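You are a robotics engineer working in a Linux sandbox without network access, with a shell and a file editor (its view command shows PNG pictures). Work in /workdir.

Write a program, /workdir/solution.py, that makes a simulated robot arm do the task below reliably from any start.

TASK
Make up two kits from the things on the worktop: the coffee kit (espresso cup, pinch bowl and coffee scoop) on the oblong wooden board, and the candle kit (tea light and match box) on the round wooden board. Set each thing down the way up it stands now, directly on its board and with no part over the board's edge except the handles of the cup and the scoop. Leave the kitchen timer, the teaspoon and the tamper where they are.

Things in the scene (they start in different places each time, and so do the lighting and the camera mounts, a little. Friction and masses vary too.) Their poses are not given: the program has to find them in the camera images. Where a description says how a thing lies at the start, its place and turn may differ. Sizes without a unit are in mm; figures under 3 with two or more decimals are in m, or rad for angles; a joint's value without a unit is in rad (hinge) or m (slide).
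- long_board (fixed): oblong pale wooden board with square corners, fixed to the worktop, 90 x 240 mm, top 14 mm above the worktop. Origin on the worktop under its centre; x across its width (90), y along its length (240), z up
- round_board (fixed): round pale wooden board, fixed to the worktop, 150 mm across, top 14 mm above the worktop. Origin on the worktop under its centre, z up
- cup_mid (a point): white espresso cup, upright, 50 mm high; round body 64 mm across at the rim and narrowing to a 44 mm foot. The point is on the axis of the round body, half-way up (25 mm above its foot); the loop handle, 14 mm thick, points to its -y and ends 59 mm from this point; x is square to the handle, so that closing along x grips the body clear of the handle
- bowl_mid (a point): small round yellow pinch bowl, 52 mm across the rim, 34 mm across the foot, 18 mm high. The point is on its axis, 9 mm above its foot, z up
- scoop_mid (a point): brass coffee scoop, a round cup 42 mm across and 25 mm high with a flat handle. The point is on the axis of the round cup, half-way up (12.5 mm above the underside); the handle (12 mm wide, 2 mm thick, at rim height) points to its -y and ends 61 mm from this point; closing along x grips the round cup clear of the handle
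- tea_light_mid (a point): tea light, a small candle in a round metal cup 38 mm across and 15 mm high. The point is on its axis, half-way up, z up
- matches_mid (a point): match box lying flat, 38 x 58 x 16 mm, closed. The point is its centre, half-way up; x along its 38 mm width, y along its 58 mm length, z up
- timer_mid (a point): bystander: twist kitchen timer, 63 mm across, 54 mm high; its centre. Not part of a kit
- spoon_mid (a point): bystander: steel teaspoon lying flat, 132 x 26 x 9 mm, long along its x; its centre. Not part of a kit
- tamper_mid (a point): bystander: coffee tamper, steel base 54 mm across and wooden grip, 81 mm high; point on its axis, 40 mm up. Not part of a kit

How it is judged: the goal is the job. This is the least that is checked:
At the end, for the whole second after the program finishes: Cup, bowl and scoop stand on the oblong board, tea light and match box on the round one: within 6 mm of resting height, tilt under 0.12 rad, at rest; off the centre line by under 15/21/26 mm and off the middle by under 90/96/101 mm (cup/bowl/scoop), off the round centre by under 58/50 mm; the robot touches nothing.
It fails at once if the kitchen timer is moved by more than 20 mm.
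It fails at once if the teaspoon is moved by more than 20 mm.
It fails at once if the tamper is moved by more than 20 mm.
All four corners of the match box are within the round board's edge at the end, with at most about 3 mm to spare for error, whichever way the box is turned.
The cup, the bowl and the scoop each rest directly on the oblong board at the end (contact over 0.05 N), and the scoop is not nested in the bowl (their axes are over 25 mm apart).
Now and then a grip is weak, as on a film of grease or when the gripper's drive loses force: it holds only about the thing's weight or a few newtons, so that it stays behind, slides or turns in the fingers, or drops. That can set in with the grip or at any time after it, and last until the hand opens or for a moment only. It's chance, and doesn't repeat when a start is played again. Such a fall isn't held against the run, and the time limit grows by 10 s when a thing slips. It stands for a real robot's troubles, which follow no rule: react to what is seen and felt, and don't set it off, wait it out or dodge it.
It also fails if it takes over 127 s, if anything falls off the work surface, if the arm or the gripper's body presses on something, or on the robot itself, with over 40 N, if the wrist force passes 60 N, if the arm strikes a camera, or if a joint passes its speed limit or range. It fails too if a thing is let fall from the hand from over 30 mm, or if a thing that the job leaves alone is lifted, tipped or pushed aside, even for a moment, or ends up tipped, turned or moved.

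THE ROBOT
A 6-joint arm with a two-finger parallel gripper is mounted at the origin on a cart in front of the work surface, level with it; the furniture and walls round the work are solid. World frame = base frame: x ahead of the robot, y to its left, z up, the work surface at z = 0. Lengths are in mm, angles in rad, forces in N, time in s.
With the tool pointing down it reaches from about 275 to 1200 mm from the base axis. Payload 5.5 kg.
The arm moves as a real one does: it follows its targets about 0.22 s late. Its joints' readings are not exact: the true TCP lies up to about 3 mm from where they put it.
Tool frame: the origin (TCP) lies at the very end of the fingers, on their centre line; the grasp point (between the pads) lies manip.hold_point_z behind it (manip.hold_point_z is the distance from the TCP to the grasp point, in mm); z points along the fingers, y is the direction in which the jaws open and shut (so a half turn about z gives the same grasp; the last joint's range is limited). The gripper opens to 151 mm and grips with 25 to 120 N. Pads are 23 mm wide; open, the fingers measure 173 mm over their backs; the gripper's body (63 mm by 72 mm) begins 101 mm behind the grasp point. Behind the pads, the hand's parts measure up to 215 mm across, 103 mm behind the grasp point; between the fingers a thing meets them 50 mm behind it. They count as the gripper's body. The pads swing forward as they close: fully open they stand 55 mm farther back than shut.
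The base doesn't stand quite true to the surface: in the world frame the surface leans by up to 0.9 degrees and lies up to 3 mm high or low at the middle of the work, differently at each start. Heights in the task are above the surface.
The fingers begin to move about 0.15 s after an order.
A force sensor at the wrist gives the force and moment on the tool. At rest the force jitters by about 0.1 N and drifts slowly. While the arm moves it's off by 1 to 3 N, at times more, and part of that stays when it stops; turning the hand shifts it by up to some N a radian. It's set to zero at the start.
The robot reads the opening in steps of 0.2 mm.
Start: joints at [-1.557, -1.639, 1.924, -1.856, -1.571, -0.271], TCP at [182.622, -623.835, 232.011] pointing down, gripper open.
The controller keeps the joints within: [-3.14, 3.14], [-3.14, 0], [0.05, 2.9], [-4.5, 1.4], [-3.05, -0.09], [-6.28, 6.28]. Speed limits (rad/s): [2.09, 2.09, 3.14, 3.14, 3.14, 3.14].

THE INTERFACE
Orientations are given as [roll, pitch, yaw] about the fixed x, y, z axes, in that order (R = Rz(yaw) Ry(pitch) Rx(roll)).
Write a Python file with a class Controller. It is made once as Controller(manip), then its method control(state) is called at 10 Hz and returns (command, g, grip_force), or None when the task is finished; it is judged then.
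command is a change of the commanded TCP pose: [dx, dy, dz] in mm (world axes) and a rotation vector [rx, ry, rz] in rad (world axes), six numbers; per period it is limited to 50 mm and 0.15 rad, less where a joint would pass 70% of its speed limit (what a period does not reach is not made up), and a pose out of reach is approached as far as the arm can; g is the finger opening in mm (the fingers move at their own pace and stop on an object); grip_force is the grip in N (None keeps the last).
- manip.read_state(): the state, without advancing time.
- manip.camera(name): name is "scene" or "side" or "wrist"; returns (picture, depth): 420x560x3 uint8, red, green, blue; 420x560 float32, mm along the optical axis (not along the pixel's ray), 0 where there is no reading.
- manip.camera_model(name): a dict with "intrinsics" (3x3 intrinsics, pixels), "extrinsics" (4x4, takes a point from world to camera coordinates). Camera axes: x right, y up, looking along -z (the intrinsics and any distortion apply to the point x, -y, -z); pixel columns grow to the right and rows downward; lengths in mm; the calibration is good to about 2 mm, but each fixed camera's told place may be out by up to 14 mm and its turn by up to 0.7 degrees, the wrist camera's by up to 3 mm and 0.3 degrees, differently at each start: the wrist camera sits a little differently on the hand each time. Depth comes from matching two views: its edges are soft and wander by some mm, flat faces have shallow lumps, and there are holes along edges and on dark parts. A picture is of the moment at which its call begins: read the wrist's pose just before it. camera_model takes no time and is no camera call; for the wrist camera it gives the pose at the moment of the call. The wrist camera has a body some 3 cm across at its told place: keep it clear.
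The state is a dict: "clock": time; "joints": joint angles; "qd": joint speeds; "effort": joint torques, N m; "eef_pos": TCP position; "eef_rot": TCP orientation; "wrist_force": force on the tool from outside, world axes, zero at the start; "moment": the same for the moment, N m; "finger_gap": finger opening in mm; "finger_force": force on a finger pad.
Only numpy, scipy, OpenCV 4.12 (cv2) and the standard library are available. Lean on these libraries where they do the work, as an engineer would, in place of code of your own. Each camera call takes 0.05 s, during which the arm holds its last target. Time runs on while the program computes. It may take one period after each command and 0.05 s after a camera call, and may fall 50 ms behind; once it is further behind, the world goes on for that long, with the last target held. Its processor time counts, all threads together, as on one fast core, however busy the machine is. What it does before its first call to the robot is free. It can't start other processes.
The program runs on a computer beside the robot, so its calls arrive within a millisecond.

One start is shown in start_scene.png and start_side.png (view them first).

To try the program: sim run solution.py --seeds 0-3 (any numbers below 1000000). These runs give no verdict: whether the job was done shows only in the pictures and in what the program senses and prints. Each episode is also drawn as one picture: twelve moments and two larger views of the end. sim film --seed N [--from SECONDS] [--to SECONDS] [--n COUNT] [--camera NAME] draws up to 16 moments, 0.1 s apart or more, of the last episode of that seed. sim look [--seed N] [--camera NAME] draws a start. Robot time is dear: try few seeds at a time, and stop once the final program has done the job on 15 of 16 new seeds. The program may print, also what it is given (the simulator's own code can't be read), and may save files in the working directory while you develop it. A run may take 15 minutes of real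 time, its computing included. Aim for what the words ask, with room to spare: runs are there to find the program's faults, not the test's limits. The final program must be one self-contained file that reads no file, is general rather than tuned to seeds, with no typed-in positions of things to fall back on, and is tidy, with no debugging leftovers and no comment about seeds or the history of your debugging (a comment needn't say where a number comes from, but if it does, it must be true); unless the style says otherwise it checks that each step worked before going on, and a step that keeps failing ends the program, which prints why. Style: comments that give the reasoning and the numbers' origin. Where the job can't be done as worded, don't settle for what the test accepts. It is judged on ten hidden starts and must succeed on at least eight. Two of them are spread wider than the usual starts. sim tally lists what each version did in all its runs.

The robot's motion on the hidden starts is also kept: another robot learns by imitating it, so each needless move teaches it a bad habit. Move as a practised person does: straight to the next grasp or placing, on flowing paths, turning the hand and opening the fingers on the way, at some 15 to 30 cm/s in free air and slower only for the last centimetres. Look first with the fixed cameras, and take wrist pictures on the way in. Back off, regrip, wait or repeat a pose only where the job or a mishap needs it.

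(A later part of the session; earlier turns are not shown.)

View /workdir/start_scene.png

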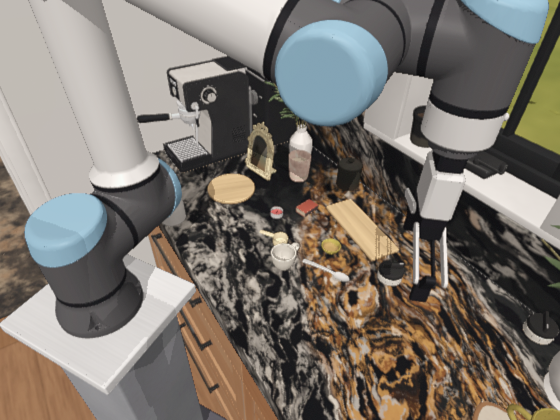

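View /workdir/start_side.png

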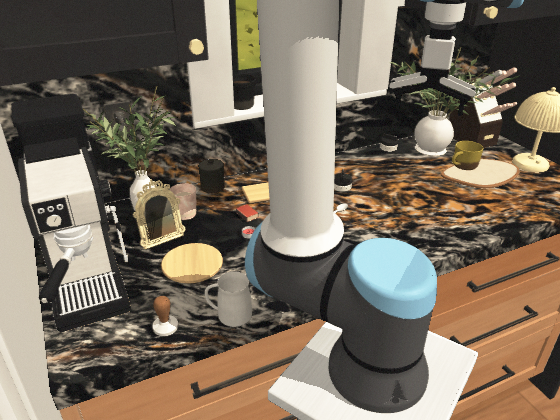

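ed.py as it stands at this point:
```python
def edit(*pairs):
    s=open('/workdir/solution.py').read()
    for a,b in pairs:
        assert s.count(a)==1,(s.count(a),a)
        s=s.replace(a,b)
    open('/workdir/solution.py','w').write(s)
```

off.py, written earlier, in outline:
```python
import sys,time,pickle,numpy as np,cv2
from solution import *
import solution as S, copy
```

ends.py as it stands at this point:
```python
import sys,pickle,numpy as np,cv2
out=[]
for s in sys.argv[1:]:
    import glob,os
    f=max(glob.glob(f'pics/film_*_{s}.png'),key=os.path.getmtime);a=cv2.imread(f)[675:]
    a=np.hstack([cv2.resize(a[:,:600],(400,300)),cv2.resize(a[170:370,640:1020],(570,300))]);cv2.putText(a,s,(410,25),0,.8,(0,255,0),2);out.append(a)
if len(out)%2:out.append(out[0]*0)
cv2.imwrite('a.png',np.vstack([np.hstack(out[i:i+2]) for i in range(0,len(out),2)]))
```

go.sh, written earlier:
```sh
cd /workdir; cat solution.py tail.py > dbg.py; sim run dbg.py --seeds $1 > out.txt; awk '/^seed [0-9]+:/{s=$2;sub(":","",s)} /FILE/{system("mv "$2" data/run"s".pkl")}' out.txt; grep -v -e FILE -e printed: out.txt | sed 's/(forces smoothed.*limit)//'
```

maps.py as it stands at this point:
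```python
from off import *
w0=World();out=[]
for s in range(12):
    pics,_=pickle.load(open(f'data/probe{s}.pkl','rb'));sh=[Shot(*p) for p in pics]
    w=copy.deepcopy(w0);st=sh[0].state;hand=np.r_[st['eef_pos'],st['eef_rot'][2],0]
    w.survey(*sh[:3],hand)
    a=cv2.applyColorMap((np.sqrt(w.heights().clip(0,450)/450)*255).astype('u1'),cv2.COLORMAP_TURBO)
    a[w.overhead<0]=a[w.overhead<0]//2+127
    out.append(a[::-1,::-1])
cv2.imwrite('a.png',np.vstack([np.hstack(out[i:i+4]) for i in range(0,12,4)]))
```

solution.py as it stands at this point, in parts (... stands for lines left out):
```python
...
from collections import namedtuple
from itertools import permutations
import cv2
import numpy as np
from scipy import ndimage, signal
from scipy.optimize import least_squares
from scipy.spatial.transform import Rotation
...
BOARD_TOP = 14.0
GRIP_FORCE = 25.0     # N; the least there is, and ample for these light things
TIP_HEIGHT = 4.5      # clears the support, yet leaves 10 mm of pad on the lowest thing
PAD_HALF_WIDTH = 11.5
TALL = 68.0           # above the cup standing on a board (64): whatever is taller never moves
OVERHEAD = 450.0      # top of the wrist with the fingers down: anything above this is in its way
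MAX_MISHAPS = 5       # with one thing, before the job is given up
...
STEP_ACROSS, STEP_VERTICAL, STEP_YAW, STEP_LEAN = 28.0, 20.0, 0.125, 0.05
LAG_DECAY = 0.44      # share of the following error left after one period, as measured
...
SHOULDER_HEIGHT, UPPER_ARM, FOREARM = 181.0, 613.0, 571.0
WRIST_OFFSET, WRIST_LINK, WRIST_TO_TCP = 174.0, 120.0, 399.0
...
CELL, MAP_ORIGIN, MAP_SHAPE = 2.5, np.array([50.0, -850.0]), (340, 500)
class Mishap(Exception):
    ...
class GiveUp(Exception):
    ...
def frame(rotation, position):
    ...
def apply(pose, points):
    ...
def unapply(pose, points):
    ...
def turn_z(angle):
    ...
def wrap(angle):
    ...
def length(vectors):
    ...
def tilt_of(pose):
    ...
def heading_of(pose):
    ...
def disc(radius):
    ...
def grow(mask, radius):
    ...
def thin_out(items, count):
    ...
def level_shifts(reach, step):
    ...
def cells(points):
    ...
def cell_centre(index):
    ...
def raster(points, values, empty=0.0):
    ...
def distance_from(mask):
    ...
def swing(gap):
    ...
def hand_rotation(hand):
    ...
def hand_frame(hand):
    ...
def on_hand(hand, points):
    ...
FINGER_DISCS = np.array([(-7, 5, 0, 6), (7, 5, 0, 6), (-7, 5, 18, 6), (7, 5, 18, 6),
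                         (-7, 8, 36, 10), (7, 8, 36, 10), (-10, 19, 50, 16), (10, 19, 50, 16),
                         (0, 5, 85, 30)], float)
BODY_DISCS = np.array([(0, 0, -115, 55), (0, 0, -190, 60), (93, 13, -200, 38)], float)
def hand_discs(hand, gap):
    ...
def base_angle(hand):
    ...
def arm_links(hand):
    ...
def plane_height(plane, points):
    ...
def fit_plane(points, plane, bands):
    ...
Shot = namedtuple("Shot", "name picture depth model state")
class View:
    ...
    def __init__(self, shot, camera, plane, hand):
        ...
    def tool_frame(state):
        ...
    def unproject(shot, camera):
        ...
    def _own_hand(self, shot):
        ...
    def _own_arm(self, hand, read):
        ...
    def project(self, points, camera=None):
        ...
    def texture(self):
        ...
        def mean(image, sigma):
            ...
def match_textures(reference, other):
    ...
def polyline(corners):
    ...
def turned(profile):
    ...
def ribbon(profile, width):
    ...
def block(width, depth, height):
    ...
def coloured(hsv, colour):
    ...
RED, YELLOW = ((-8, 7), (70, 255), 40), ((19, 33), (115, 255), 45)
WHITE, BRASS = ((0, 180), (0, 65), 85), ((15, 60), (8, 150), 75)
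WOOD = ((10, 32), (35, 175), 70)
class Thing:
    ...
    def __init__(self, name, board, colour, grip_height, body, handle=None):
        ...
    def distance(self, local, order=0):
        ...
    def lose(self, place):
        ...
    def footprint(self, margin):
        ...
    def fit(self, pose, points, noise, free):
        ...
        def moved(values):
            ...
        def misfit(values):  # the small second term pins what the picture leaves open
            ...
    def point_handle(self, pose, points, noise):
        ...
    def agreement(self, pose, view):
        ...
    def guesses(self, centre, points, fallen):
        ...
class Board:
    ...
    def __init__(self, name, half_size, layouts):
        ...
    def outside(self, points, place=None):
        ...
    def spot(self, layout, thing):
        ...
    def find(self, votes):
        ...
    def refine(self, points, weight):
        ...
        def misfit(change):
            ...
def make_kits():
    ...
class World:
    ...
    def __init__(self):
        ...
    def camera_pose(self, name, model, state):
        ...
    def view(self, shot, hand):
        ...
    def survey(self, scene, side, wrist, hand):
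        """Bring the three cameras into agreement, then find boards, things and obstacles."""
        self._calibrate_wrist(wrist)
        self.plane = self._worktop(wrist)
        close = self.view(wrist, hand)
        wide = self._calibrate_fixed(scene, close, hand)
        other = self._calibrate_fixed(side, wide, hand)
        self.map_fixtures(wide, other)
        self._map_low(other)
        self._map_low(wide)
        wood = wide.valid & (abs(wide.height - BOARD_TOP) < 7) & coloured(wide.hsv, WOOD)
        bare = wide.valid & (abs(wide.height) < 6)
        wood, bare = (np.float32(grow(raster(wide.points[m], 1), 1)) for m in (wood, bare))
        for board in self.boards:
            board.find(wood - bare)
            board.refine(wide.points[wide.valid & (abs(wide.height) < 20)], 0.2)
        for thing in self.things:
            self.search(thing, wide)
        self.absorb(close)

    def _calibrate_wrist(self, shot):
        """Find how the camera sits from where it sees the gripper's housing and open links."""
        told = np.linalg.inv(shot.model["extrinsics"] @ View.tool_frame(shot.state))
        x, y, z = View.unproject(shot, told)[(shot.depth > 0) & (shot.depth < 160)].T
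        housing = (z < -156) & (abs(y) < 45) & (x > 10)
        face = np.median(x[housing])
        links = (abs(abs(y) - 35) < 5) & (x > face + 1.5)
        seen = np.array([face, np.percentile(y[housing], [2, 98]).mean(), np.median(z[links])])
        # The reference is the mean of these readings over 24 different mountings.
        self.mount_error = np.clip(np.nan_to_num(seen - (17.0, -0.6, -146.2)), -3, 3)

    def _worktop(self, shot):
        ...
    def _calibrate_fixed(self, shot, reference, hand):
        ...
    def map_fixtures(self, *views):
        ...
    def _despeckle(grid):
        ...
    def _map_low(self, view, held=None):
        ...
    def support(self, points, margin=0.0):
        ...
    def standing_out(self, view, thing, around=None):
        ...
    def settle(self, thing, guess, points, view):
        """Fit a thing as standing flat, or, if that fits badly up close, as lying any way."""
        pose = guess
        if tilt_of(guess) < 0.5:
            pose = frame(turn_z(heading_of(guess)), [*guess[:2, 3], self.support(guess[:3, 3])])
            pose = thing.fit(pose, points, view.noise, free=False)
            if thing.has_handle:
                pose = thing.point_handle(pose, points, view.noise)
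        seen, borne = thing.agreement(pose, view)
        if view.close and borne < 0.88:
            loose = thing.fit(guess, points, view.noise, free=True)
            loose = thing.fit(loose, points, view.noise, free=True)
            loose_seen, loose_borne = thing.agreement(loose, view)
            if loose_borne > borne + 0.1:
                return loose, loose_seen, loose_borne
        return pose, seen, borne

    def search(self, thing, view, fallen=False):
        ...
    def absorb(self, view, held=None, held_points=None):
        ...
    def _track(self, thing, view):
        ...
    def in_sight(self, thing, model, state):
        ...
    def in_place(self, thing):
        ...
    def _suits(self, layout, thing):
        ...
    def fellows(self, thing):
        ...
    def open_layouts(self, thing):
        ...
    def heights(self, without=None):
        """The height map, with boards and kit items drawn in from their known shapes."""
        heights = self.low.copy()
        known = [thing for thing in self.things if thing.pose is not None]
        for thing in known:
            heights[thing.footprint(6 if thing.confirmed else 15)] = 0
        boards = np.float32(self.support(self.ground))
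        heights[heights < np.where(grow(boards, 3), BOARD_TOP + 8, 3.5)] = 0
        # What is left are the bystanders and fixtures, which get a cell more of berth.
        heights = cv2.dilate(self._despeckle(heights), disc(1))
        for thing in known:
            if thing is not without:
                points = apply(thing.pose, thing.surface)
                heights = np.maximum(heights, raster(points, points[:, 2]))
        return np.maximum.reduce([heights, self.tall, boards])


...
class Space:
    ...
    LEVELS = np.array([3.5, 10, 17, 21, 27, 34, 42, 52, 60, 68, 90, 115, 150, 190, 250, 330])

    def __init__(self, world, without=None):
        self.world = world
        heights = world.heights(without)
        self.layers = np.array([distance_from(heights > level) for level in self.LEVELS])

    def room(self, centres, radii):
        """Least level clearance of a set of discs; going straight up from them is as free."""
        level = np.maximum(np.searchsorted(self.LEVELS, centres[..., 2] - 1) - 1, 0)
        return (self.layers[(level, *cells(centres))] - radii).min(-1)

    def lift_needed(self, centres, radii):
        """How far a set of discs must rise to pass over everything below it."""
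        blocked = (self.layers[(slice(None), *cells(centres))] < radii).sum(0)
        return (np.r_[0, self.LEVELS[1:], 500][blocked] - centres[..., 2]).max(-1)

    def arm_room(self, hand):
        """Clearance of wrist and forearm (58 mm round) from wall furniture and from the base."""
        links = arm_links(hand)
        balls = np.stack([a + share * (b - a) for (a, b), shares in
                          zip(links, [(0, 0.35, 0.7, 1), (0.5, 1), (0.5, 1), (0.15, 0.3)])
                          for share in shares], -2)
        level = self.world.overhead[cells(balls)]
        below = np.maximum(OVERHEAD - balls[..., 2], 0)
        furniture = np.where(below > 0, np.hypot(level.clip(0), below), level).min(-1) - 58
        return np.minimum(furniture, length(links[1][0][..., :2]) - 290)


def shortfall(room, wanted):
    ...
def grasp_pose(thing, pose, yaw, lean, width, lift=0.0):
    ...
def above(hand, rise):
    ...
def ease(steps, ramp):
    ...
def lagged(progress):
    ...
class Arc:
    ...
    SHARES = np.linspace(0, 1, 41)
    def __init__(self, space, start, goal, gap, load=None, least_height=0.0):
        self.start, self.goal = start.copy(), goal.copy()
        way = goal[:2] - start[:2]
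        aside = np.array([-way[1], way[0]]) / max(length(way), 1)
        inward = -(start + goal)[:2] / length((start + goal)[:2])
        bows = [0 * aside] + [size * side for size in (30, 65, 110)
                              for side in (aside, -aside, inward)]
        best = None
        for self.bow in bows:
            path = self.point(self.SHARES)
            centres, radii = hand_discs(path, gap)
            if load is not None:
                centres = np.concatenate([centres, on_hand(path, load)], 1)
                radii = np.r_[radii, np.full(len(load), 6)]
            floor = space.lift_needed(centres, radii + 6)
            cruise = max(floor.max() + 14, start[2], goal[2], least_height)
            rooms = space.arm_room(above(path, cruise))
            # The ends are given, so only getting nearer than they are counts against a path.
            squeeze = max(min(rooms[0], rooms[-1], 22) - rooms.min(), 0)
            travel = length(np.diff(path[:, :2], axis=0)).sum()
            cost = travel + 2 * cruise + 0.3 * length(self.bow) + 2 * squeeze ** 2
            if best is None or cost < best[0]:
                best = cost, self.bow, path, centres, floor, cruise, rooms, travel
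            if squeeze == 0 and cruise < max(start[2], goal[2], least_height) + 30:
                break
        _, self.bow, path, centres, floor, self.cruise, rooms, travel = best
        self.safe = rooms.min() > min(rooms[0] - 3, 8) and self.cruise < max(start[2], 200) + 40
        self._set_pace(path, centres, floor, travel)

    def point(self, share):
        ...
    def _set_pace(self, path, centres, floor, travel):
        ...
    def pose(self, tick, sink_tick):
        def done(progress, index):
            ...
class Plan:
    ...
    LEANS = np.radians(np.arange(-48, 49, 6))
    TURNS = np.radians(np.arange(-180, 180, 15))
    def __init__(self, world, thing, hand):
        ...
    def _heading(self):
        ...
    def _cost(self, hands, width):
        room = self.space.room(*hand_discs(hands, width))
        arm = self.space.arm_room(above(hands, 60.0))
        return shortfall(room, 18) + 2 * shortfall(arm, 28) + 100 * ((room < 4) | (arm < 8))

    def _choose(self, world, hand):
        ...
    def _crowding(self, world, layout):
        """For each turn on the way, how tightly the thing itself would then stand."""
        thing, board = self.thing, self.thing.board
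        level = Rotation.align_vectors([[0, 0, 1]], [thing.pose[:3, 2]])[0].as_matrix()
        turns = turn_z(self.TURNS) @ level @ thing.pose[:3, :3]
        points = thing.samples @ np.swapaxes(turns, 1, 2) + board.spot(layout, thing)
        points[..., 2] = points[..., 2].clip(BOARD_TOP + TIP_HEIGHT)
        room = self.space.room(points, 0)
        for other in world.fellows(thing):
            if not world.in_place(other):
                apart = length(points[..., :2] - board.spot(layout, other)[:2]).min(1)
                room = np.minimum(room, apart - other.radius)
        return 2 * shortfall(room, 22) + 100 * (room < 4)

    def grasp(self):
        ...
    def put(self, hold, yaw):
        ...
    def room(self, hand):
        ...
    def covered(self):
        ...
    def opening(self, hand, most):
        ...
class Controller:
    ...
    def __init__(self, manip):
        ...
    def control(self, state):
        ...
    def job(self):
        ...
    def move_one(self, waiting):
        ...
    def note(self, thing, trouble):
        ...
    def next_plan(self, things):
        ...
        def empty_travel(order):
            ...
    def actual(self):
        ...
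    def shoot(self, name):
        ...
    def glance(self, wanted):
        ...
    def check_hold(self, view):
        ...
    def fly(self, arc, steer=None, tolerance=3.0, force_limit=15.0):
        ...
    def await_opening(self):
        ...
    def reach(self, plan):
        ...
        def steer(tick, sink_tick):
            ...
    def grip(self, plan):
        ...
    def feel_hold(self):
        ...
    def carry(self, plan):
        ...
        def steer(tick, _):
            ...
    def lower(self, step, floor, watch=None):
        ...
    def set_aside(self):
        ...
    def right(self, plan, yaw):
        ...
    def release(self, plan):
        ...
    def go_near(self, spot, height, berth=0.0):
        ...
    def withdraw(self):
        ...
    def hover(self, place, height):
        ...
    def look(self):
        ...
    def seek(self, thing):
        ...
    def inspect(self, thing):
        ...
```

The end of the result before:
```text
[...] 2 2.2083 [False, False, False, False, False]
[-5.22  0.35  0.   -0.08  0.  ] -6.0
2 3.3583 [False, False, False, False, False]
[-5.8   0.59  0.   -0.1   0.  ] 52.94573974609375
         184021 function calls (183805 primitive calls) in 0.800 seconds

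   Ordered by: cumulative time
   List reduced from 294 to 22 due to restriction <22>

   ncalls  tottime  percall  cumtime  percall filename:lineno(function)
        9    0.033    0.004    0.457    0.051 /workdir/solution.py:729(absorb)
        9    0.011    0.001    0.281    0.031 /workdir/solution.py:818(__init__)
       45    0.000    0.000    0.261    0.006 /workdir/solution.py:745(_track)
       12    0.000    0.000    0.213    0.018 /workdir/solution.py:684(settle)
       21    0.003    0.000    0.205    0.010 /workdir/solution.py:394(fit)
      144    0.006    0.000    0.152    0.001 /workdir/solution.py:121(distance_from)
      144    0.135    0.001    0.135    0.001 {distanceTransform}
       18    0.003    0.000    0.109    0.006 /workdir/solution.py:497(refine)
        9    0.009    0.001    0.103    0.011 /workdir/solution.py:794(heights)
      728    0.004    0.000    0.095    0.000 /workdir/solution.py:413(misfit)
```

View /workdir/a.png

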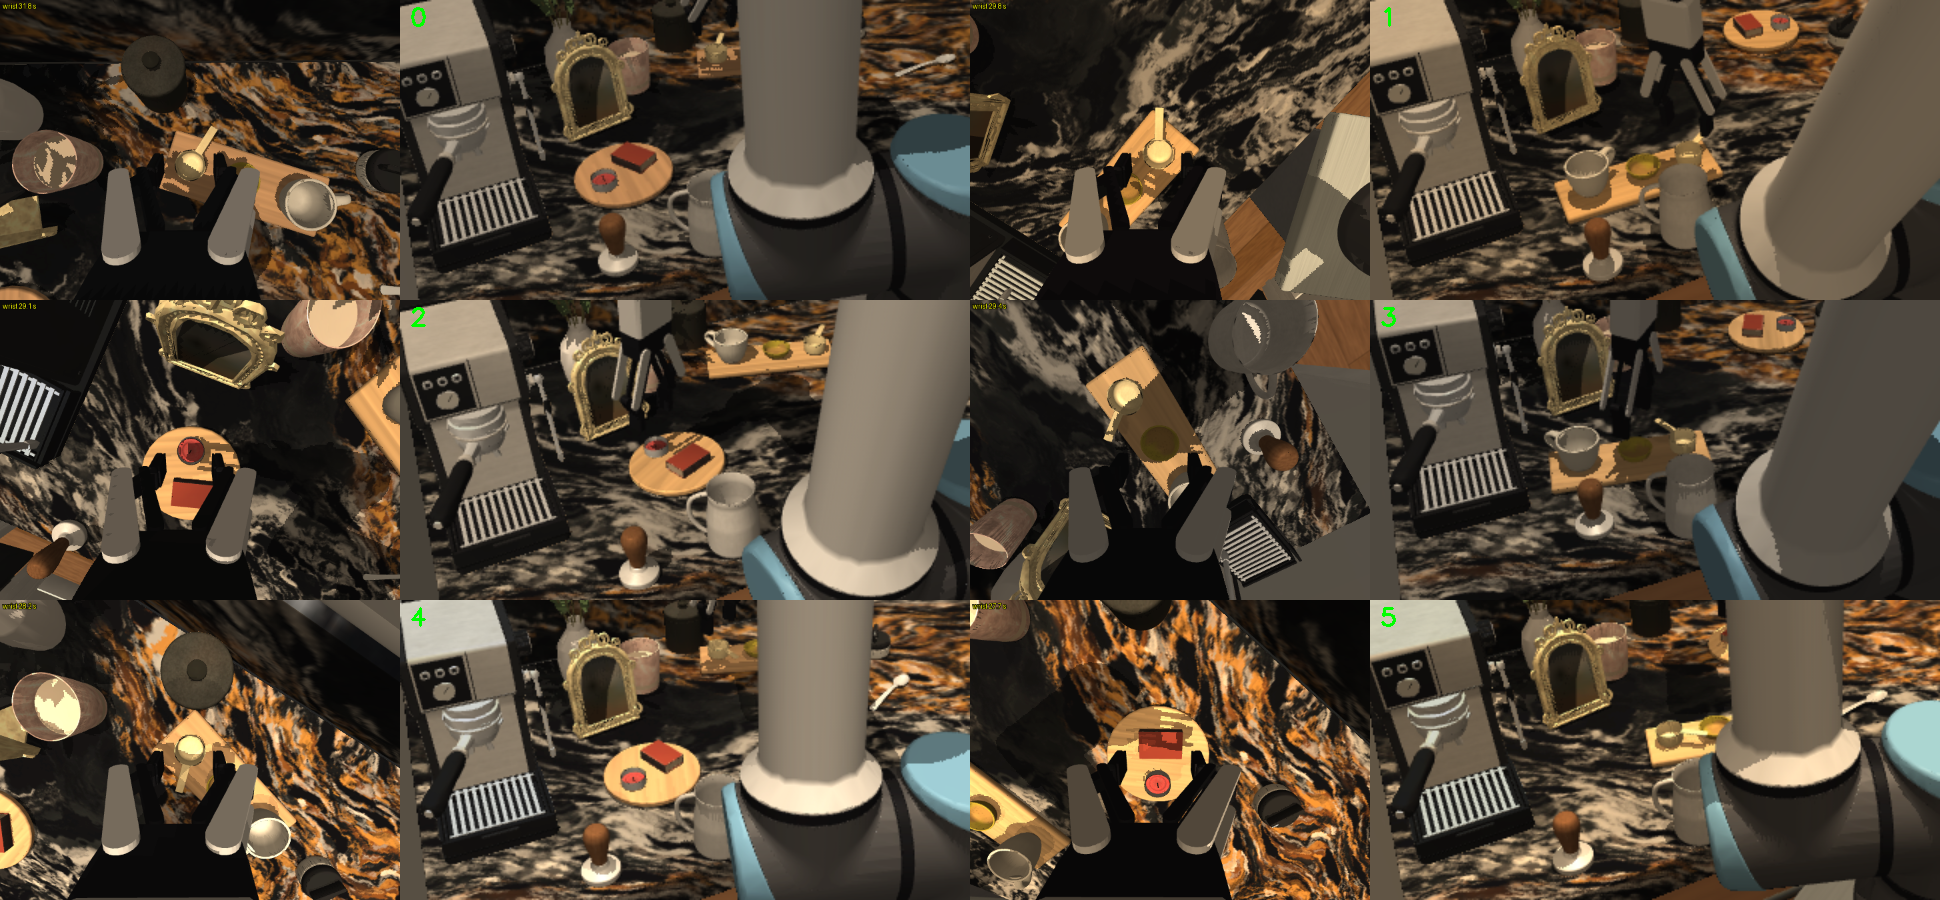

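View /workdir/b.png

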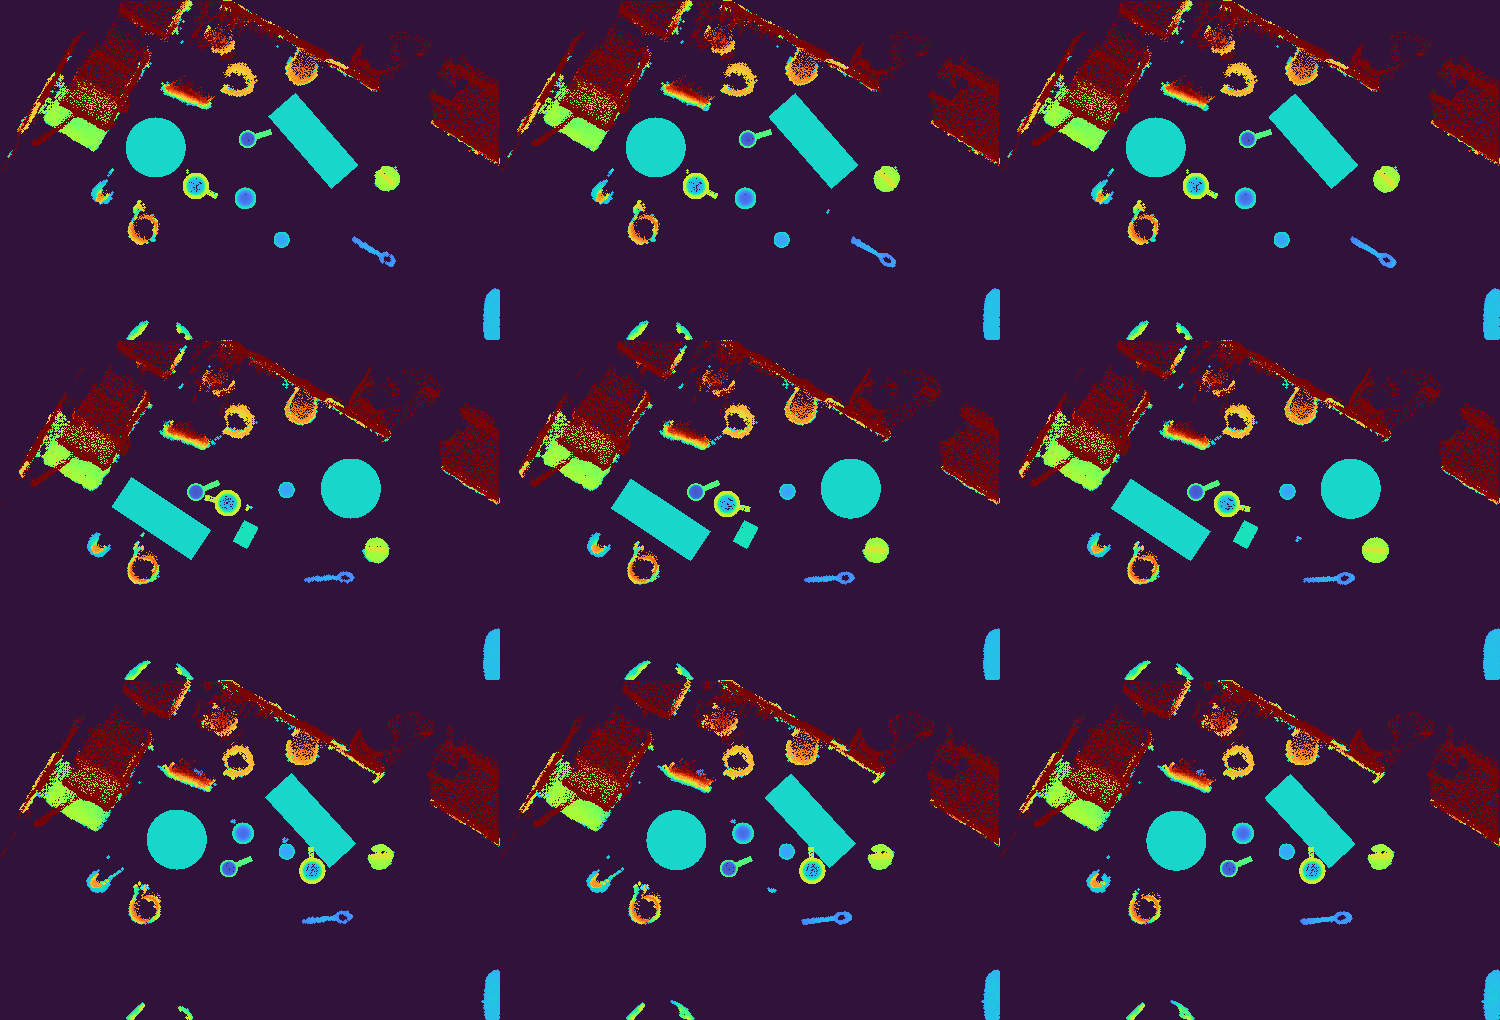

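```bash
cd /workdir; python3 - <<'E'
from ed import edit
s=open('solution.py').read()
def between(a,b): return s[s.index(a):s.index(b)]
edit((between('        wood = wide.valid','    def _calibrate_wrist'),'''        wood, bare = np.zeros((2, *MAP_SHAPE), np.float32)
        for view in (wide, other, close):
            raised = (abs(view.height - BOARD_TOP) < 7) & coloured(view.hsv, WOOD)
            for votes, mask in ((wood, raised), (bare, abs(view.height) < 6)):
                votes[grow(raster(view.points[view.valid & mask], 1), 1)] = 1
        for board in self.boards:
            board.find(wood - bare)
            board.refine(wide.points[wide.valid & (abs(wide.height) < 20)], 0.2)
        for view in (wide, other):
            for thing in self.things:
                if thing.pose is None and self.search(thing, view):
                    self.low[thing.footprint(20)] = 0  # its blurred image is no obstacle
        self.absorb(close)

'''),('borne < 0.88','borne < 0.82'))
E
cat > dry2.py <<'E'
from off import *
c=Controller(None);w0=c.world;W=[];A=np.array([[.47,.883],[.883,-.47]])
for s in range(24):
    pics,_=pickle.load(open(f'data/probe{s}.pkl','rb'));sh=[Shot(*p) for p in pics]
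    w=copy.deepcopy(w0);st=sh[0].state;h0=np.r_[st['eef_pos'],st['eef_rot'][2],0];w.survey(*sh[:3],h0);w.last_view=None;W.append(w)
U=np.array([A@t.pose[:2,3] for w in W for t in w.things]);lo,hi=U.min(0),U.max(0);print(lo,hi)
for k in (0,1):B=np.array([A@w.boards[k].place[:2] for w in W]);print(B[np.argsort(B[:,0])].round().T)
lo,hi=lo-(40,35),hi+(40,35);rng=np.random.default_rng(0);bad=0;ml=[]
for n in range(96):
    w=c.world=copy.deepcopy(W[n%24]);c.hand=h0
    for t in w.things: w.low[t.footprint(25)]=0;t.pose=None
    for t in w.things:
        sp=Space(w)
        while 1:
            p=frame(turn_z(rng.uniform(0,7)),[*np.linalg.solve(A,rng.uniform(lo,hi)),0])
            if sp.room(apply(p,t.samples)*[1,1,0],0)>10 and sp.room(apply(p,t.body)*[1,1,0],0)>14:break
        t.pose=p;t.confirmed=True
    for k in range(6):
        todo=[t for t in w.things if not w.in_place(t)]
        if not todo:break
        p=c.next_plan(todo)
        if p is None:
            print(n,'NOPLAN',[(t.name,t.pose[:2,3],round(heading_of(t.pose),1),float(w.overhead[cells(t.pose[:3,3])].round()),getattr(Plan(w,t,c.hand),'cost',None)) for t in todo]);bad+=1;break
        g=p.grasp();t=p.thing;a=Arc(Space(w),c.hand,g,p.opening(g,10),least_height=g[2]+t.height+25)
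        if not a.safe:print(n,'unsafe',t.name,c.hand,g,a.cruise)
        hold=np.linalg.inv(hand_frame(g))@t.pose;u=p.put(hold,g[3]+p.turn);ml.append(abs(p.lean))
        t.pose=hand_frame(u)@hold;c.hand=u
    else: print(n,'loop')
print(bad,np.percentile(ml,[50,90,99]))
E
OMP_NUM_THREADS=1 python3 dry2.py; bash go.sh 6-13
```

```text
[-252.86  404.06] [164.76 670.9 ]
[[-238. -223. -194. -178. -127.  -89.  -81.  -80.  -75.  -52.   71.   72.  117.  139.  155.  174.  187.  196.  202.  210.  219.  222.  229.  230.]
 [ 628.  635.  686.  684.  632.  701.  664.  694.  662.  672.  431.  457.  409.  445.  420.  462.  394.  444.  450.  402.  455.  457.  429.  403.]]
[[-227. -200. -173. -135. -127. -125. -120. -112. -106.  -96.  -96.  -92.  -77.  -23.  110.  199.  213.  229.  235.  249.  259.  260.  264.  278.]
 [ 666.  674.  691.  689.  703.  707.  711.  713.  692.  655.  702.  670.  691.  640.  428.  466.  417.  453.  445.  427.  451.  467.  449.  447.]]
23 unsafe bowl [543.75  54.15  16.21  -0.98   0.  ] [ 371.96 -218.16    0.22   -1.54    0.  ] 285.5375549215722
0 [0.   0.31 0.42]
seed 6: ran (27.95 s, 0.45 s of it while the program computed)
  peaks : {'wrist_N': 12.66, 'joint_speed': 0.44}
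    Both kits are made up and checked after 26.6 s.
    margins cup 12/0.00, match box 18/0.00, tea light 20/0.00, bowl 18/0.00, scoop 16/0.00 | pics 26 slow ticks 2
seed 7: ran (28.49 s, 0.64 s of it while the program computed)
  peaks : {'wrist_N': 10.34, 'joint_speed': 0.38}
    Both kits are made up and checked after 27.1 s.
    margins cup 13/0.00, match box 18/0.00, tea light 17/0.00, bowl 19/0.00, scoop 19/0.00 | pics 27 slow ticks 2
seed 8: ran (28.67 s, 0.52 s of it while the program computed)
  peaks : {'wrist_N': 9.8, 'joint_speed': 0.35}
    Both kits are made up and checked after 27.3 s.
    margins cup 11/0.00, match box 18/0.00, tea light 17/0.00, bowl 18/0.00, scoop 14/0.00 | pics 27 slow ticks 2
seed 9: ran (28.62 s, 0.57 s of it while the program computed)
  peaks : {'wrist_N': 11.31, 'joint_speed': 0.48}
    Both kits are made up and checked after 27.3 s.
    margins cup 13/0.00, match box 20/0.00, tea light 16/0.00, bowl 19/0.00, scoop 17/0.00 | pics 25 slow ticks 1
seed 10: ran (29.57 s, 0.47 s of it while the program computed)
  peaks : {'wrist_N': 9.42, 'joint_speed': 0.52}
    Both kits are made up and checked after 28.2 s.
    margins cup 11/0.00, match box 14/0.00, tea light 16/0.00, bowl 18/0.00, scoop 16/0.00 | pics 26 slow ticks 2
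seed 11: ran (26.95 s, 0.4 s of it while the program computed)
  peaks : {'wrist_N': 23.07, 'joint_speed': 0.25}
    Both kits are made up and checked after 25.6 s.
    margins cup 13/0.00, match box 18/0.00, tea light 18/0.00, bowl 15/0.00, scoop 16/0.00 | pics 27 slow ticks 1
seed 12: ran (28.32 s, 0.42 s of it while the program computed)
  peaks : {'wrist_N': 10.15, 'joint_speed': 0.42}
    Both kits are made up and checked after 27.0 s.
    margins cup 13/0.00, match box 17/0.00, tea light 15/0.00, bowl 18/0.00, scoop 18/0.00 | pics 26 slow ticks 1
seed 13: ran (27.3 s, 0.45 s of it while the program computed)
  peaks : {'wrist_N': 9.35, 'joint_speed': 0.46}
    Both kits are made up and checked after 25.9 s.
    margins cup 13/0.00, match box 15/0.00, tea light 18/0.00, bowl 18/0.00, scoop 17/0.00 | pics 27 slow ticks 1
seed 6 drawn, picture: /workdir/pics/film_41_6.png
seed 7 drawn, picture: /workdir/pics/film_41_7.png
seed 8 drawn, picture: /workdir/pics/film_41_8.png
seed 9 drawn, picture: /workdir/pics/film_41_9.png
seed 10 drawn, picture: /workdir/pics/film_41_10.png
seed 11 drawn, picture: /workdir/pics/film_41_11.png
seed 12 drawn, picture: /workdir/pics/film_41_12.png
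seed 13 drawn, picture: /workdir/pics/film_41_13.png
8 run
```

```bash
cd /workdir; cat > odd.py <<'E'
import sys,pickle,numpy as np,re
for s in sys.argv[1:]:
    P,L,ev=pickle.load(open(f'data/run{s}.pkl','rb'))
    w=[(round(l[0]['clock'],1),round(l[0]['finger_force'],1)) for l in L if l[3]=='carry' and l[0]['finger_force']<18]
    if w:print(s,'weak',w)
    for e in ev:
        if 'PLAN' in e:n=e.split()[2]
        if 'hold' in e:
            v=[float(x) for x in re.findall(r'-?\d+\.?\d*',e)]
            if max(map(abs,v[1:4]))>2.6 or v[4]>.03 or v[6]<.78:print(s,n,e)
        if 'release' in e:
            v=[float(x) for x in re.findall(r'-?\d+\.?\d*',e)]
            if abs(v[6]-14)>1.2 or v[9]>9:print(s,n,e)
    f=[(round(l[0]['clock'],1),l[3],l[0]['wrist_force'].round()) for l in L if np.linalg.norm(l[0]['wrist_force'])>(5 if l[3]=='reach' else 11)]
    if f:print(s,'F',f)
E
python3 odd.py $(seq 0 13); python3 ends.py $(seq 6 13)
```

View /workdir/a.png

```text
0 cup 10.92   hold [ 1.27 -2.04 -0.  ] tilt 0.00 [0.87 0.75] gap 60.3
0 cup 12.17   hold [-3.61  5.09  3.85] tilt 0.08 [0.86 0.97] gap 60.3
0 cup 13.27   release [ 489.08 -433.72   37.87   -2.33    0.  ] foot 15.4 F [-0.13  0.3   0.28]
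0 scoop 29.32   release [ 609.34 -329.27   22.24   -0.54   -0.42] foot 15.3 F [-0.89  1.09  2.25]
0 F [(10.4, 'carry', array([-1.,  1., 12.])), (22.1, 'carry', array([-1.,  2., 11.]))]
1 F [(4.2, 'carry', array([-1.,  3., 11.])), (9.6, 'carry', array([-0.,  0., 12.]))]
2 F [(15.2, 'carry', array([-1.,  1., 11.])), (19.7, 'carry', array([-2.,  1., 12.]))]
3 F [(18.5, 'carry', array([-1.,  1., 12.])), (24.6, 'carry', array([-3.,  2., 14.]))]
4 weak [(8.9, 5.3), (9.0, 4.7), (9.2, 4.7), (9.2, 4.7), (9.3, 4.7), (9.4, 4.7), (9.6, 4.7), (9.7, 4.7), (9.8, 4.7), (9.9, 4.7), (10.0, 4.7), (10.1, 4.7), (10.2, 4.7), (10.3, 4.7), (10.4, 4.7), (10.5, 4.7), (10.6, 4.7), (10.7, 4.7), (10.8, 4.7), (10.9, 4.7)]
4 F [(13.8, 'carry', array([-1.,  1., 12.]))]
5 scoop 19.68   hold [-0.22  0.04 -0.05] tilt 0.00 [0.64 0.77] gap 39.6
5 F [(8.8, 'carry', array([-1.,  1., 13.]))]
6 weak [(15.3, 8.0)]
6 match 9.2   hold [ 0.88 -3.    0.  ] tilt 0.00 [0.74 0.97] gap 56.4
6 match 11.25   release [462.17 -29.87  13.28  -1.51  -0.  ] foot 13.9 F [-2.41  0.03  9.83]
6 F [(3.6, 'carry', array([-2.,  4., 15.])), (11.3, 'release', array([-3.,  1., 12.])), (18.2, 'carry', array([-2.,  3., 14.]))]
7 weak [(3.5, 13.3)]
7 scoop 3.83   hold [ 2.26 -0.77  2.59] tilt 0.13 [0.6  0.84] gap 39.2
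7 F [(12.8, 'carry', array([-0.,  3., 11.])), (23.4, 'carry', array([-2.,  4., 14.]))]
8 weak [(8.5, 16.7), (8.7, 16.5), (8.8, 16.5), (8.9, 16.5), (9.0, 16.5), (9.1, 16.5), (9.2, 16.5), (9.3, 16.5), (9.4, 16.5), (9.6, 16.5), (9.7, 16.5), (9.8, 16.5), (9.9, 16.5), (10.0, 16.5), (10.1, 16.5), (10.2, 16.5), (10.3, 16.5), (10.4, 16.5), (10.5, 16.5)]
8 F [(8.1, 'carry', array([-1.,  3., 14.])), (13.4, 'carry', array([-2.,  1., 15.]))]
9 F [(12.8, 'carry', array([-2.,  2., 14.])), (15.8, 'release', array([-3.,  1., 11.])), (23.4, 'carry', array([-1.,  2., 15.]))]
10 F [(24.5, 'carry', array([-2.,  1., 14.]))]
11 bowl 5.3   release [ 447.4  -494.12   18.02   -1.34   -0.  ] foot 17.4 F [-2.51  4.74 19.8 ]
11 match 14.2   hold [-0.13  1.25  4.12] tilt 0.05 [0.67 0.96] gap 56.3
11 match 15.2   release [ 428.05 -127.69   19.21   -1.61   -0.  ] foot 15.7 F [-0.79  0.11  4.73]
11 F [(3.5, 'carry', array([-1.,  2., 13.])), (5.3, 'release', array([-2.,  4., 19.])), (5.4, 'release', array([-3.,  5., 23.]))]
12 F [(18.3, 'carry', array([-1.,  2., 14.])), (23.6, 'carry', array([-2.,  2., 13.]))]
13 F [(12.2, 'carry', array([-1.,  3., 13.])), (22.4, 'carry', array([-1.,  2., 14.]))]
```

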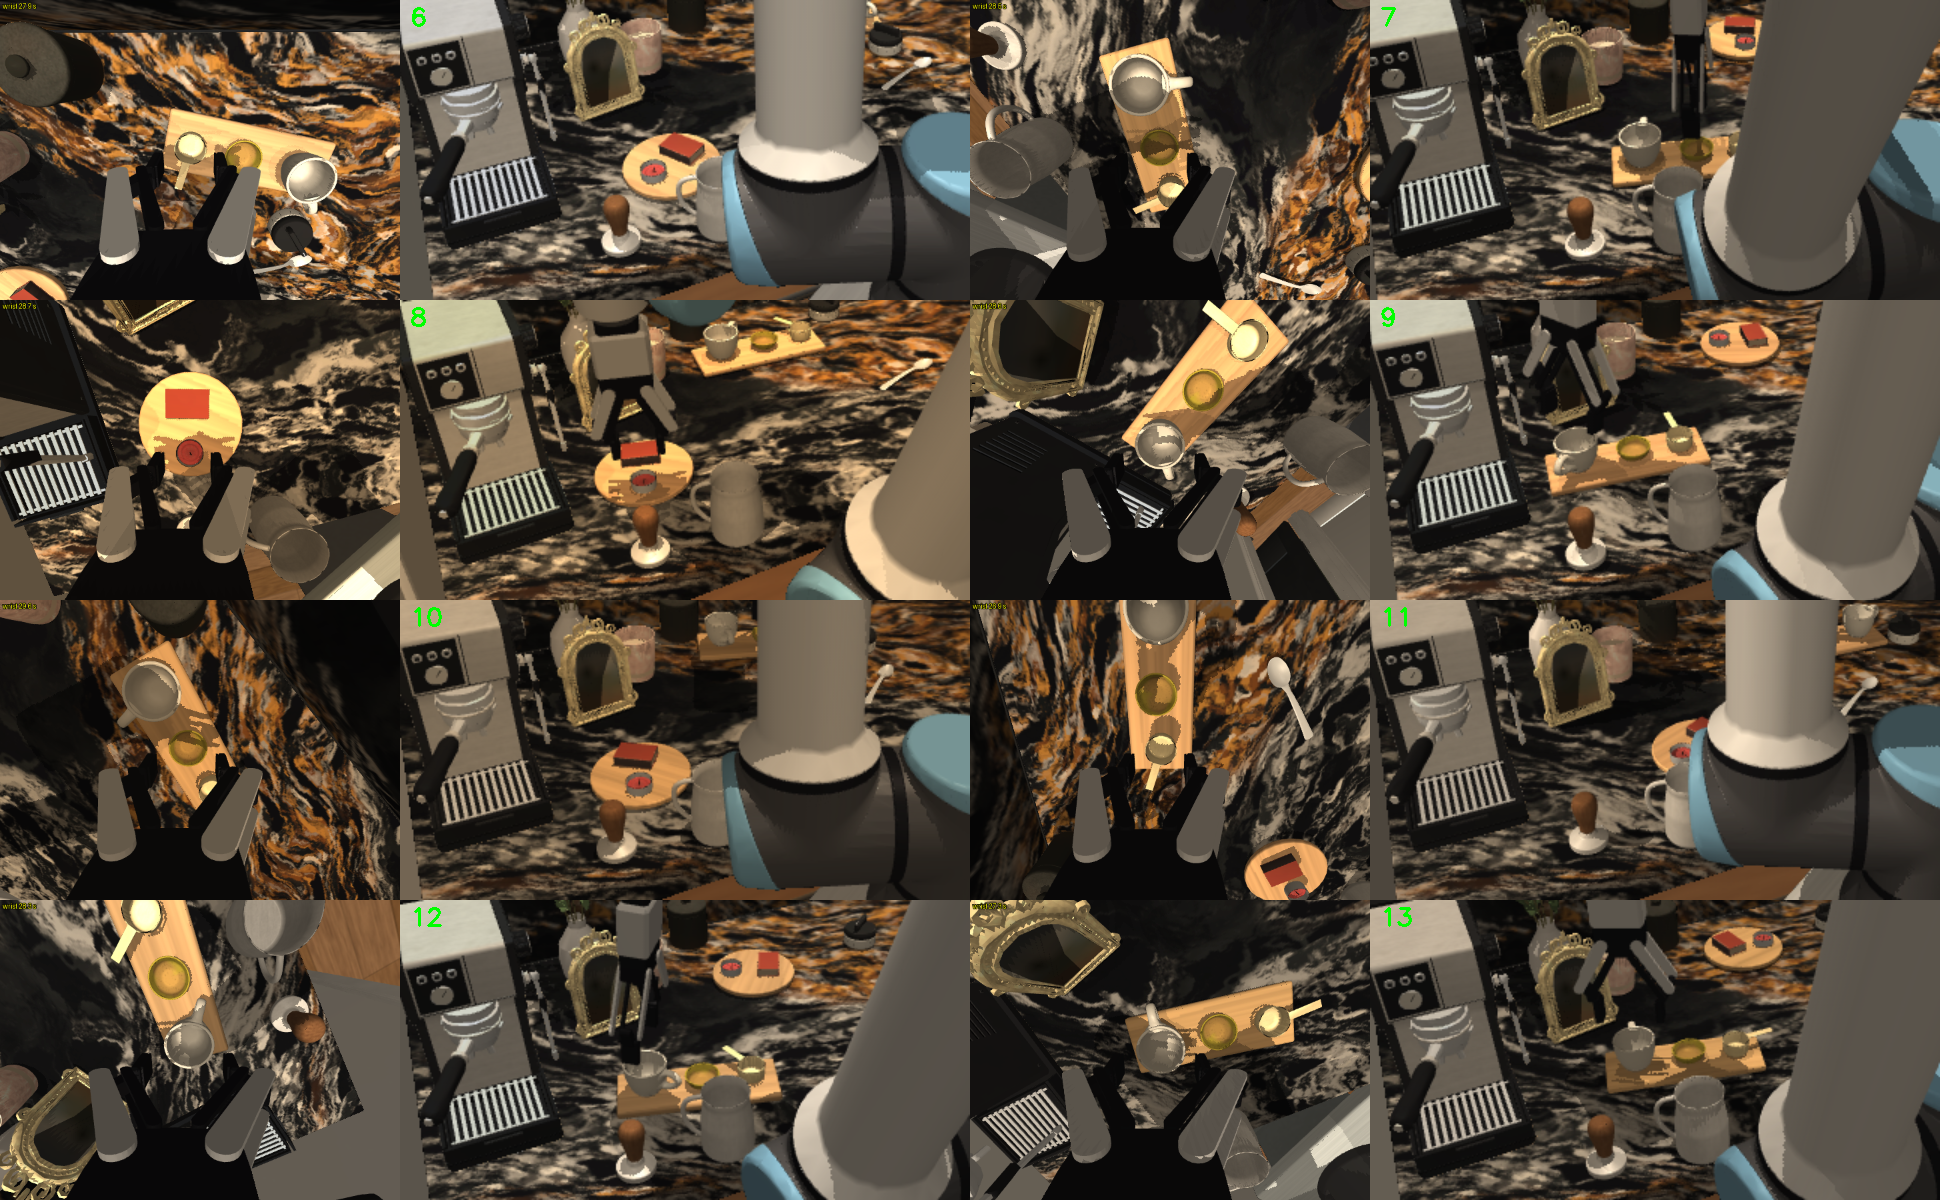

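```bash
cd /workdir; python3 - <<'E'
from ed import edit
s=open('solution.py').read()
def between(a,b): return s[s.index(a):s.index(b)]
edit((between('    def room(self, centres','    def arm_room'),'''    def distance(self, points):
        """Level distance to whatever rises above each point; straight up it is no less."""
        level = np.maximum(np.searchsorted(self.LEVELS, points[..., 2] - 1) - 1, 0)
        return self.layers[(level, *cells(points))]

    def room(self, centres, radii):
        return (self.distance(centres) - radii).min(-1)

    def lift_needed(self, centres, radii, tall_berth):
        """How far a set of discs must rise to pass over low things within 6 mm, and tall ones."""
        reach = radii + np.where(self.LEVELS[:, None, None] < TALL, 6, tall_berth)
        blocked = self.layers[(slice(None), *cells(centres))] < reach
        tops = (blocked * np.r_[self.LEVELS[1:], 500][:, None, None]).max(0)
        return (tops - centres[..., 2]).max(-1)

'''),
('''            floor = space.lift_needed(centres, radii + 6)
''','''            # Tall things get 10 mm of berth, or what they have at the ends if that is less.
            ends = centres[[0, -1]]
            ends[..., 2] = np.maximum(ends[..., 2] + [[start[2]], [goal[2]]], TALL + 2)
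            berth = np.minimum(space.distance(ends).min(0) - radii - 2, 10)
            floor = space.lift_needed(centres, radii, berth)
'''),
('''        heights = world.heights(without)
''','''        heights, strangers = world.heights(without)
        self.from_strangers = distance_from(strangers)
'''),
('''        """The height map, with boards and kit items drawn in from their known shapes."""''',
'''        """The height map, with boards and kit items drawn in, and where all else stands."""'''),
('''        heights = cv2.dilate(self._despeckle(heights), disc(1))
''','''        heights = np.maximum(cv2.dilate(self._despeckle(heights), disc(1)), self.tall)
        strangers = heights > BOARD_TOP + 8
'''),
('return np.maximum.reduce([heights, self.tall, boards])','return np.maximum(heights, boards), strangers'),
('''        return 2 * shortfall(room, 22) + 100 * (room < 4)
''','''        aloof = self.space.from_strangers[cells(points)].min(1)
        return 2 * shortfall(room, 22) + 2 * shortfall(aloof, 35) + 100 * (room < 4)
'''),
('''        room = self.space.room(*hand_discs(hands, width))
''','''        centres, radii = hand_discs(hands, width)
        room = self.space.room(centres, radii)
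'''))
edit(('''        centres, radii = hand_discs(hands, width)
        room = self.space.room(centres, radii)
''','''        room = self.space.room(*hand_discs(hands, width))
'''))
E
cat > fault.py <<'E'

_D=Controller
class Controller(_D):
    def __init__(s,m): super().__init__(m); s.done=set(); s.k=None; s.rng=None
    def carry(s,p):
        if s.rng is None: s.rng=np.random.default_rng(int(s.fn.split('_')[-1][:-4]))
        s.k=None
        if p.thing.name not in s.done:
            s.done.add(p.thing.name)
            n=length(p.thing.board.spot(p.layout,p.thing)[:2]-s.hand[:2])/28+4
            s.k=int(s.rng.uniform(0,n))
        return (yield from super().carry(p))
    def control(s,st):
        r=super().control(st)
        if r is not None and len(s.L)%15==0: s.dump() if s.ph=='seek' else None
        if r is not None and s.k is not None and s.held is not None:
            s.k-=1
            if s.k==-1: print('%.1f INJECT'%st['clock'],s.held.name,(hand_frame(s.actual())@s.hold)[:3,3])
            if -3<s.k<0: r=(r[0],s.held_gap+5,r[2])
        return r
E
sed 's/tail.py/tail.py fault.py/; s/dbg.py/dbg_fault.py/g' go.sh > gof.sh; OMP_NUM_THREADS=1 python3 dry2.py | tail -n +6; bash gof.sh 14-17
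```

```text
0 [0.   0.31 0.42]
seed 14: stopped at 41.78 s: the program stopped with an error, or used up its computing time (41.78 s, 2.17 s of it while the program computed)
  peaks : {'wrist_N': 9.26, 'joint_speed': 0.34}
    Traceback (most recent call last):
      File "/workdir/dbg_fault.py", line 1544, in control
        if r is not None and len(s.L)%15==0: s.dump() if s.ph=='seek' else None
                                             ~~~~~~^^
      File "/workdir/dbg_fault.py", line 1503, in dump
        def dump(s): _p.dump((s.P,s.L,s.ev),open(s.fn,'wb'))
                     ~~~~~~~^^^^^^^^^^^^^^^^^^^^^^^^^^^^^^^^
    OSError: [Errno 27] File too large
    3.7 INJECT tea light [ 372.48 -415.49    8.19]
    4.4 s, tea light: it slipped in the fingers
    12.3 INJECT match box [ 599.64 -274.75    0.09]
    13.0 s, match box: it slipped in the fingers
    21.3 INJECT bowl [ 368.7  -226.46   65.57]
    22.1 s, bowl: it slipped in the fingers
    26.4 INJECT cup [ 396.42 -181.59   34.85]
    27.2 s, cup: it slipped in the fingers
    29.8 s, cup: a closer look calls for another grasp
    36.6 s, scoop: no room to take or place it
    40.5 s, cup: a closer look calls for another grasp
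    40.5 s, bowl: no room to take or place it
seed 15: stopped at 40.66 s: the program stopped with an error, or used up its computing time (40.66 s, 1.11 s of it while the program computed)
  peaks : {'wrist_N': 10.19, 'joint_speed': 0.38}
    Traceback (most recent call last):
      File "/workdir/dbg_fault.py", line 1544, in control
        if r is not None and len(s.L)%15==0: s.dump() if s.ph=='seek' else None
                                             ~~~~~~^^
      File "/workdir/dbg_fault.py", line 1503, in dump
        def dump(s): _p.dump((s.P,s.L,s.ev),open(s.fn,'wb'))
                     ~~~~~~~^^^^^^^^^^^^^^^^^^^^^^^^^^^^^^^^
    OSError: [Errno 27] File too large
    3.5 INJECT tea light [ 364.76 -427.18    8.5 ]
    4.2 s, tea light: it slipped in the fingers
    7.6 INJECT match box [ 358.36 -223.34   17.63]
    8.4 s, match box: it slipped in the fingers
    17.4 INJECT cup [ 526.32 -263.79   41.95]
    23.8 s, cup: it slipped in the fingers
    32.2 INJECT scoop [ 463.28 -336.81   59.95]
    32.9 s, scoop: it slipped in the fingers
    39.8 INJECT bowl [ 410.9  -308.88    8.18]
    40.6 s, bowl: it slipped in the fingers
seed 16: stopped at 44.26 s: the program stopped with an error, or used up its computing time (44.26 s, 1.51 s of it while the program computed)
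  peaks : {'wrist_N': 16.73, 'joint_speed': 0.62}
    Traceback (most recent call last):
      File "/workdir/dbg_fault.py", line 1544, in control
        if r is not None and len(s.L)%15==0: s.dump() if s.ph=='seek' else None
                                             ~~~~~~^^
      File "/workdir/dbg_fault.py", line 1503, in dump
        def dump(s): _p.dump((s.P,s.L,s.ev),open(s.fn,'wb'))
                     ~~~~~~~^^^^^^^^^^^^^^^^^^^^^^^^^^^^^^^^
    OSError: [Errno 27] File too large
    5.0 INJECT scoop [ 420.79 -172.69   61.71]
    5.7 s, scoop: it slipped in the fingers
    9.3 INJECT tea light [ 362.8  -278.23   32.93]
    10.0 s, tea light: it slipped in the fingers
    18.6 INJECT cup [ 434.68 -333.68   15.94]
    19.4 s, cup: it slipped in the fingers
    29.4 INJECT bowl [ 488.62 -189.53   74.85]
    30.2 s, bowl: it slipped in the fingers
    39.0 s, bowl: a closer look calls for another grasp
    43.2 INJECT match box [ 432.37 -164.87    1.99]
    44.0 s, match box: it slipped in the fingers
seed 17: stopped at 43.99 s: the program stopped with an error, or used up its computing time (43.99 s, 2.74 s of it while the program computed)
  peaks : {'wrist_N': 35.25, 'joint_speed': 0.48}
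    Traceback (most recent call last):
      File "/workdir/dbg_fault.py", line 1544, in control
        if r is not None and len(s.L)%15==0: s.dump() if s.ph=='seek' else None
                                             ~~~~~~^^
      File "/workdir/dbg_fault.py", line 1503, in dump
        def dump(s): _p.dump((s.P,s.L,s.ev),open(s.fn,'wb'))
                     ~~~~~~~^^^^^^^^^^^^^^^^^^^^^^^^^^^^^^^^
    OSError: [Errno 27] File too large
    4.5 INJECT tea light [ 402.17 -442.22   36.02]
    5.2 s, tea light: it slipped in the fingers
    11.7 INJECT bowl [ 465.57 -297.3     1.92]
    12.5 s, bowl: it slipped in the fingers
    21.3 INJECT match box [ 398.06 -410.09   50.29]
    22.1 s, match box: it slipped in the fingers
    31.6 INJECT cup [ 462.83 -268.11   49.33]
    32.4 s, cup: it slipped in the fingers
    35.6 s, cup: the fingers closed to 50 mm, not 71
    38.5 s, cup: a closer look calls for another grasp
    38.5 s, scoop: not found
    41.6 s, cup: a closer look calls for another grasp
    43.8 s, cup: the fingers closed to 50 mm, not 71
seed 14 drawn, picture: /workdir/pics/film_45_14.png
seed 15 drawn, picture: /workdir/pics/film_45_15.png
seed 16 drawn, picture: /workdir/pics/film_45_16.png
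seed 17 drawn, picture: /workdir/pics/film_45_17.png
4 run
```

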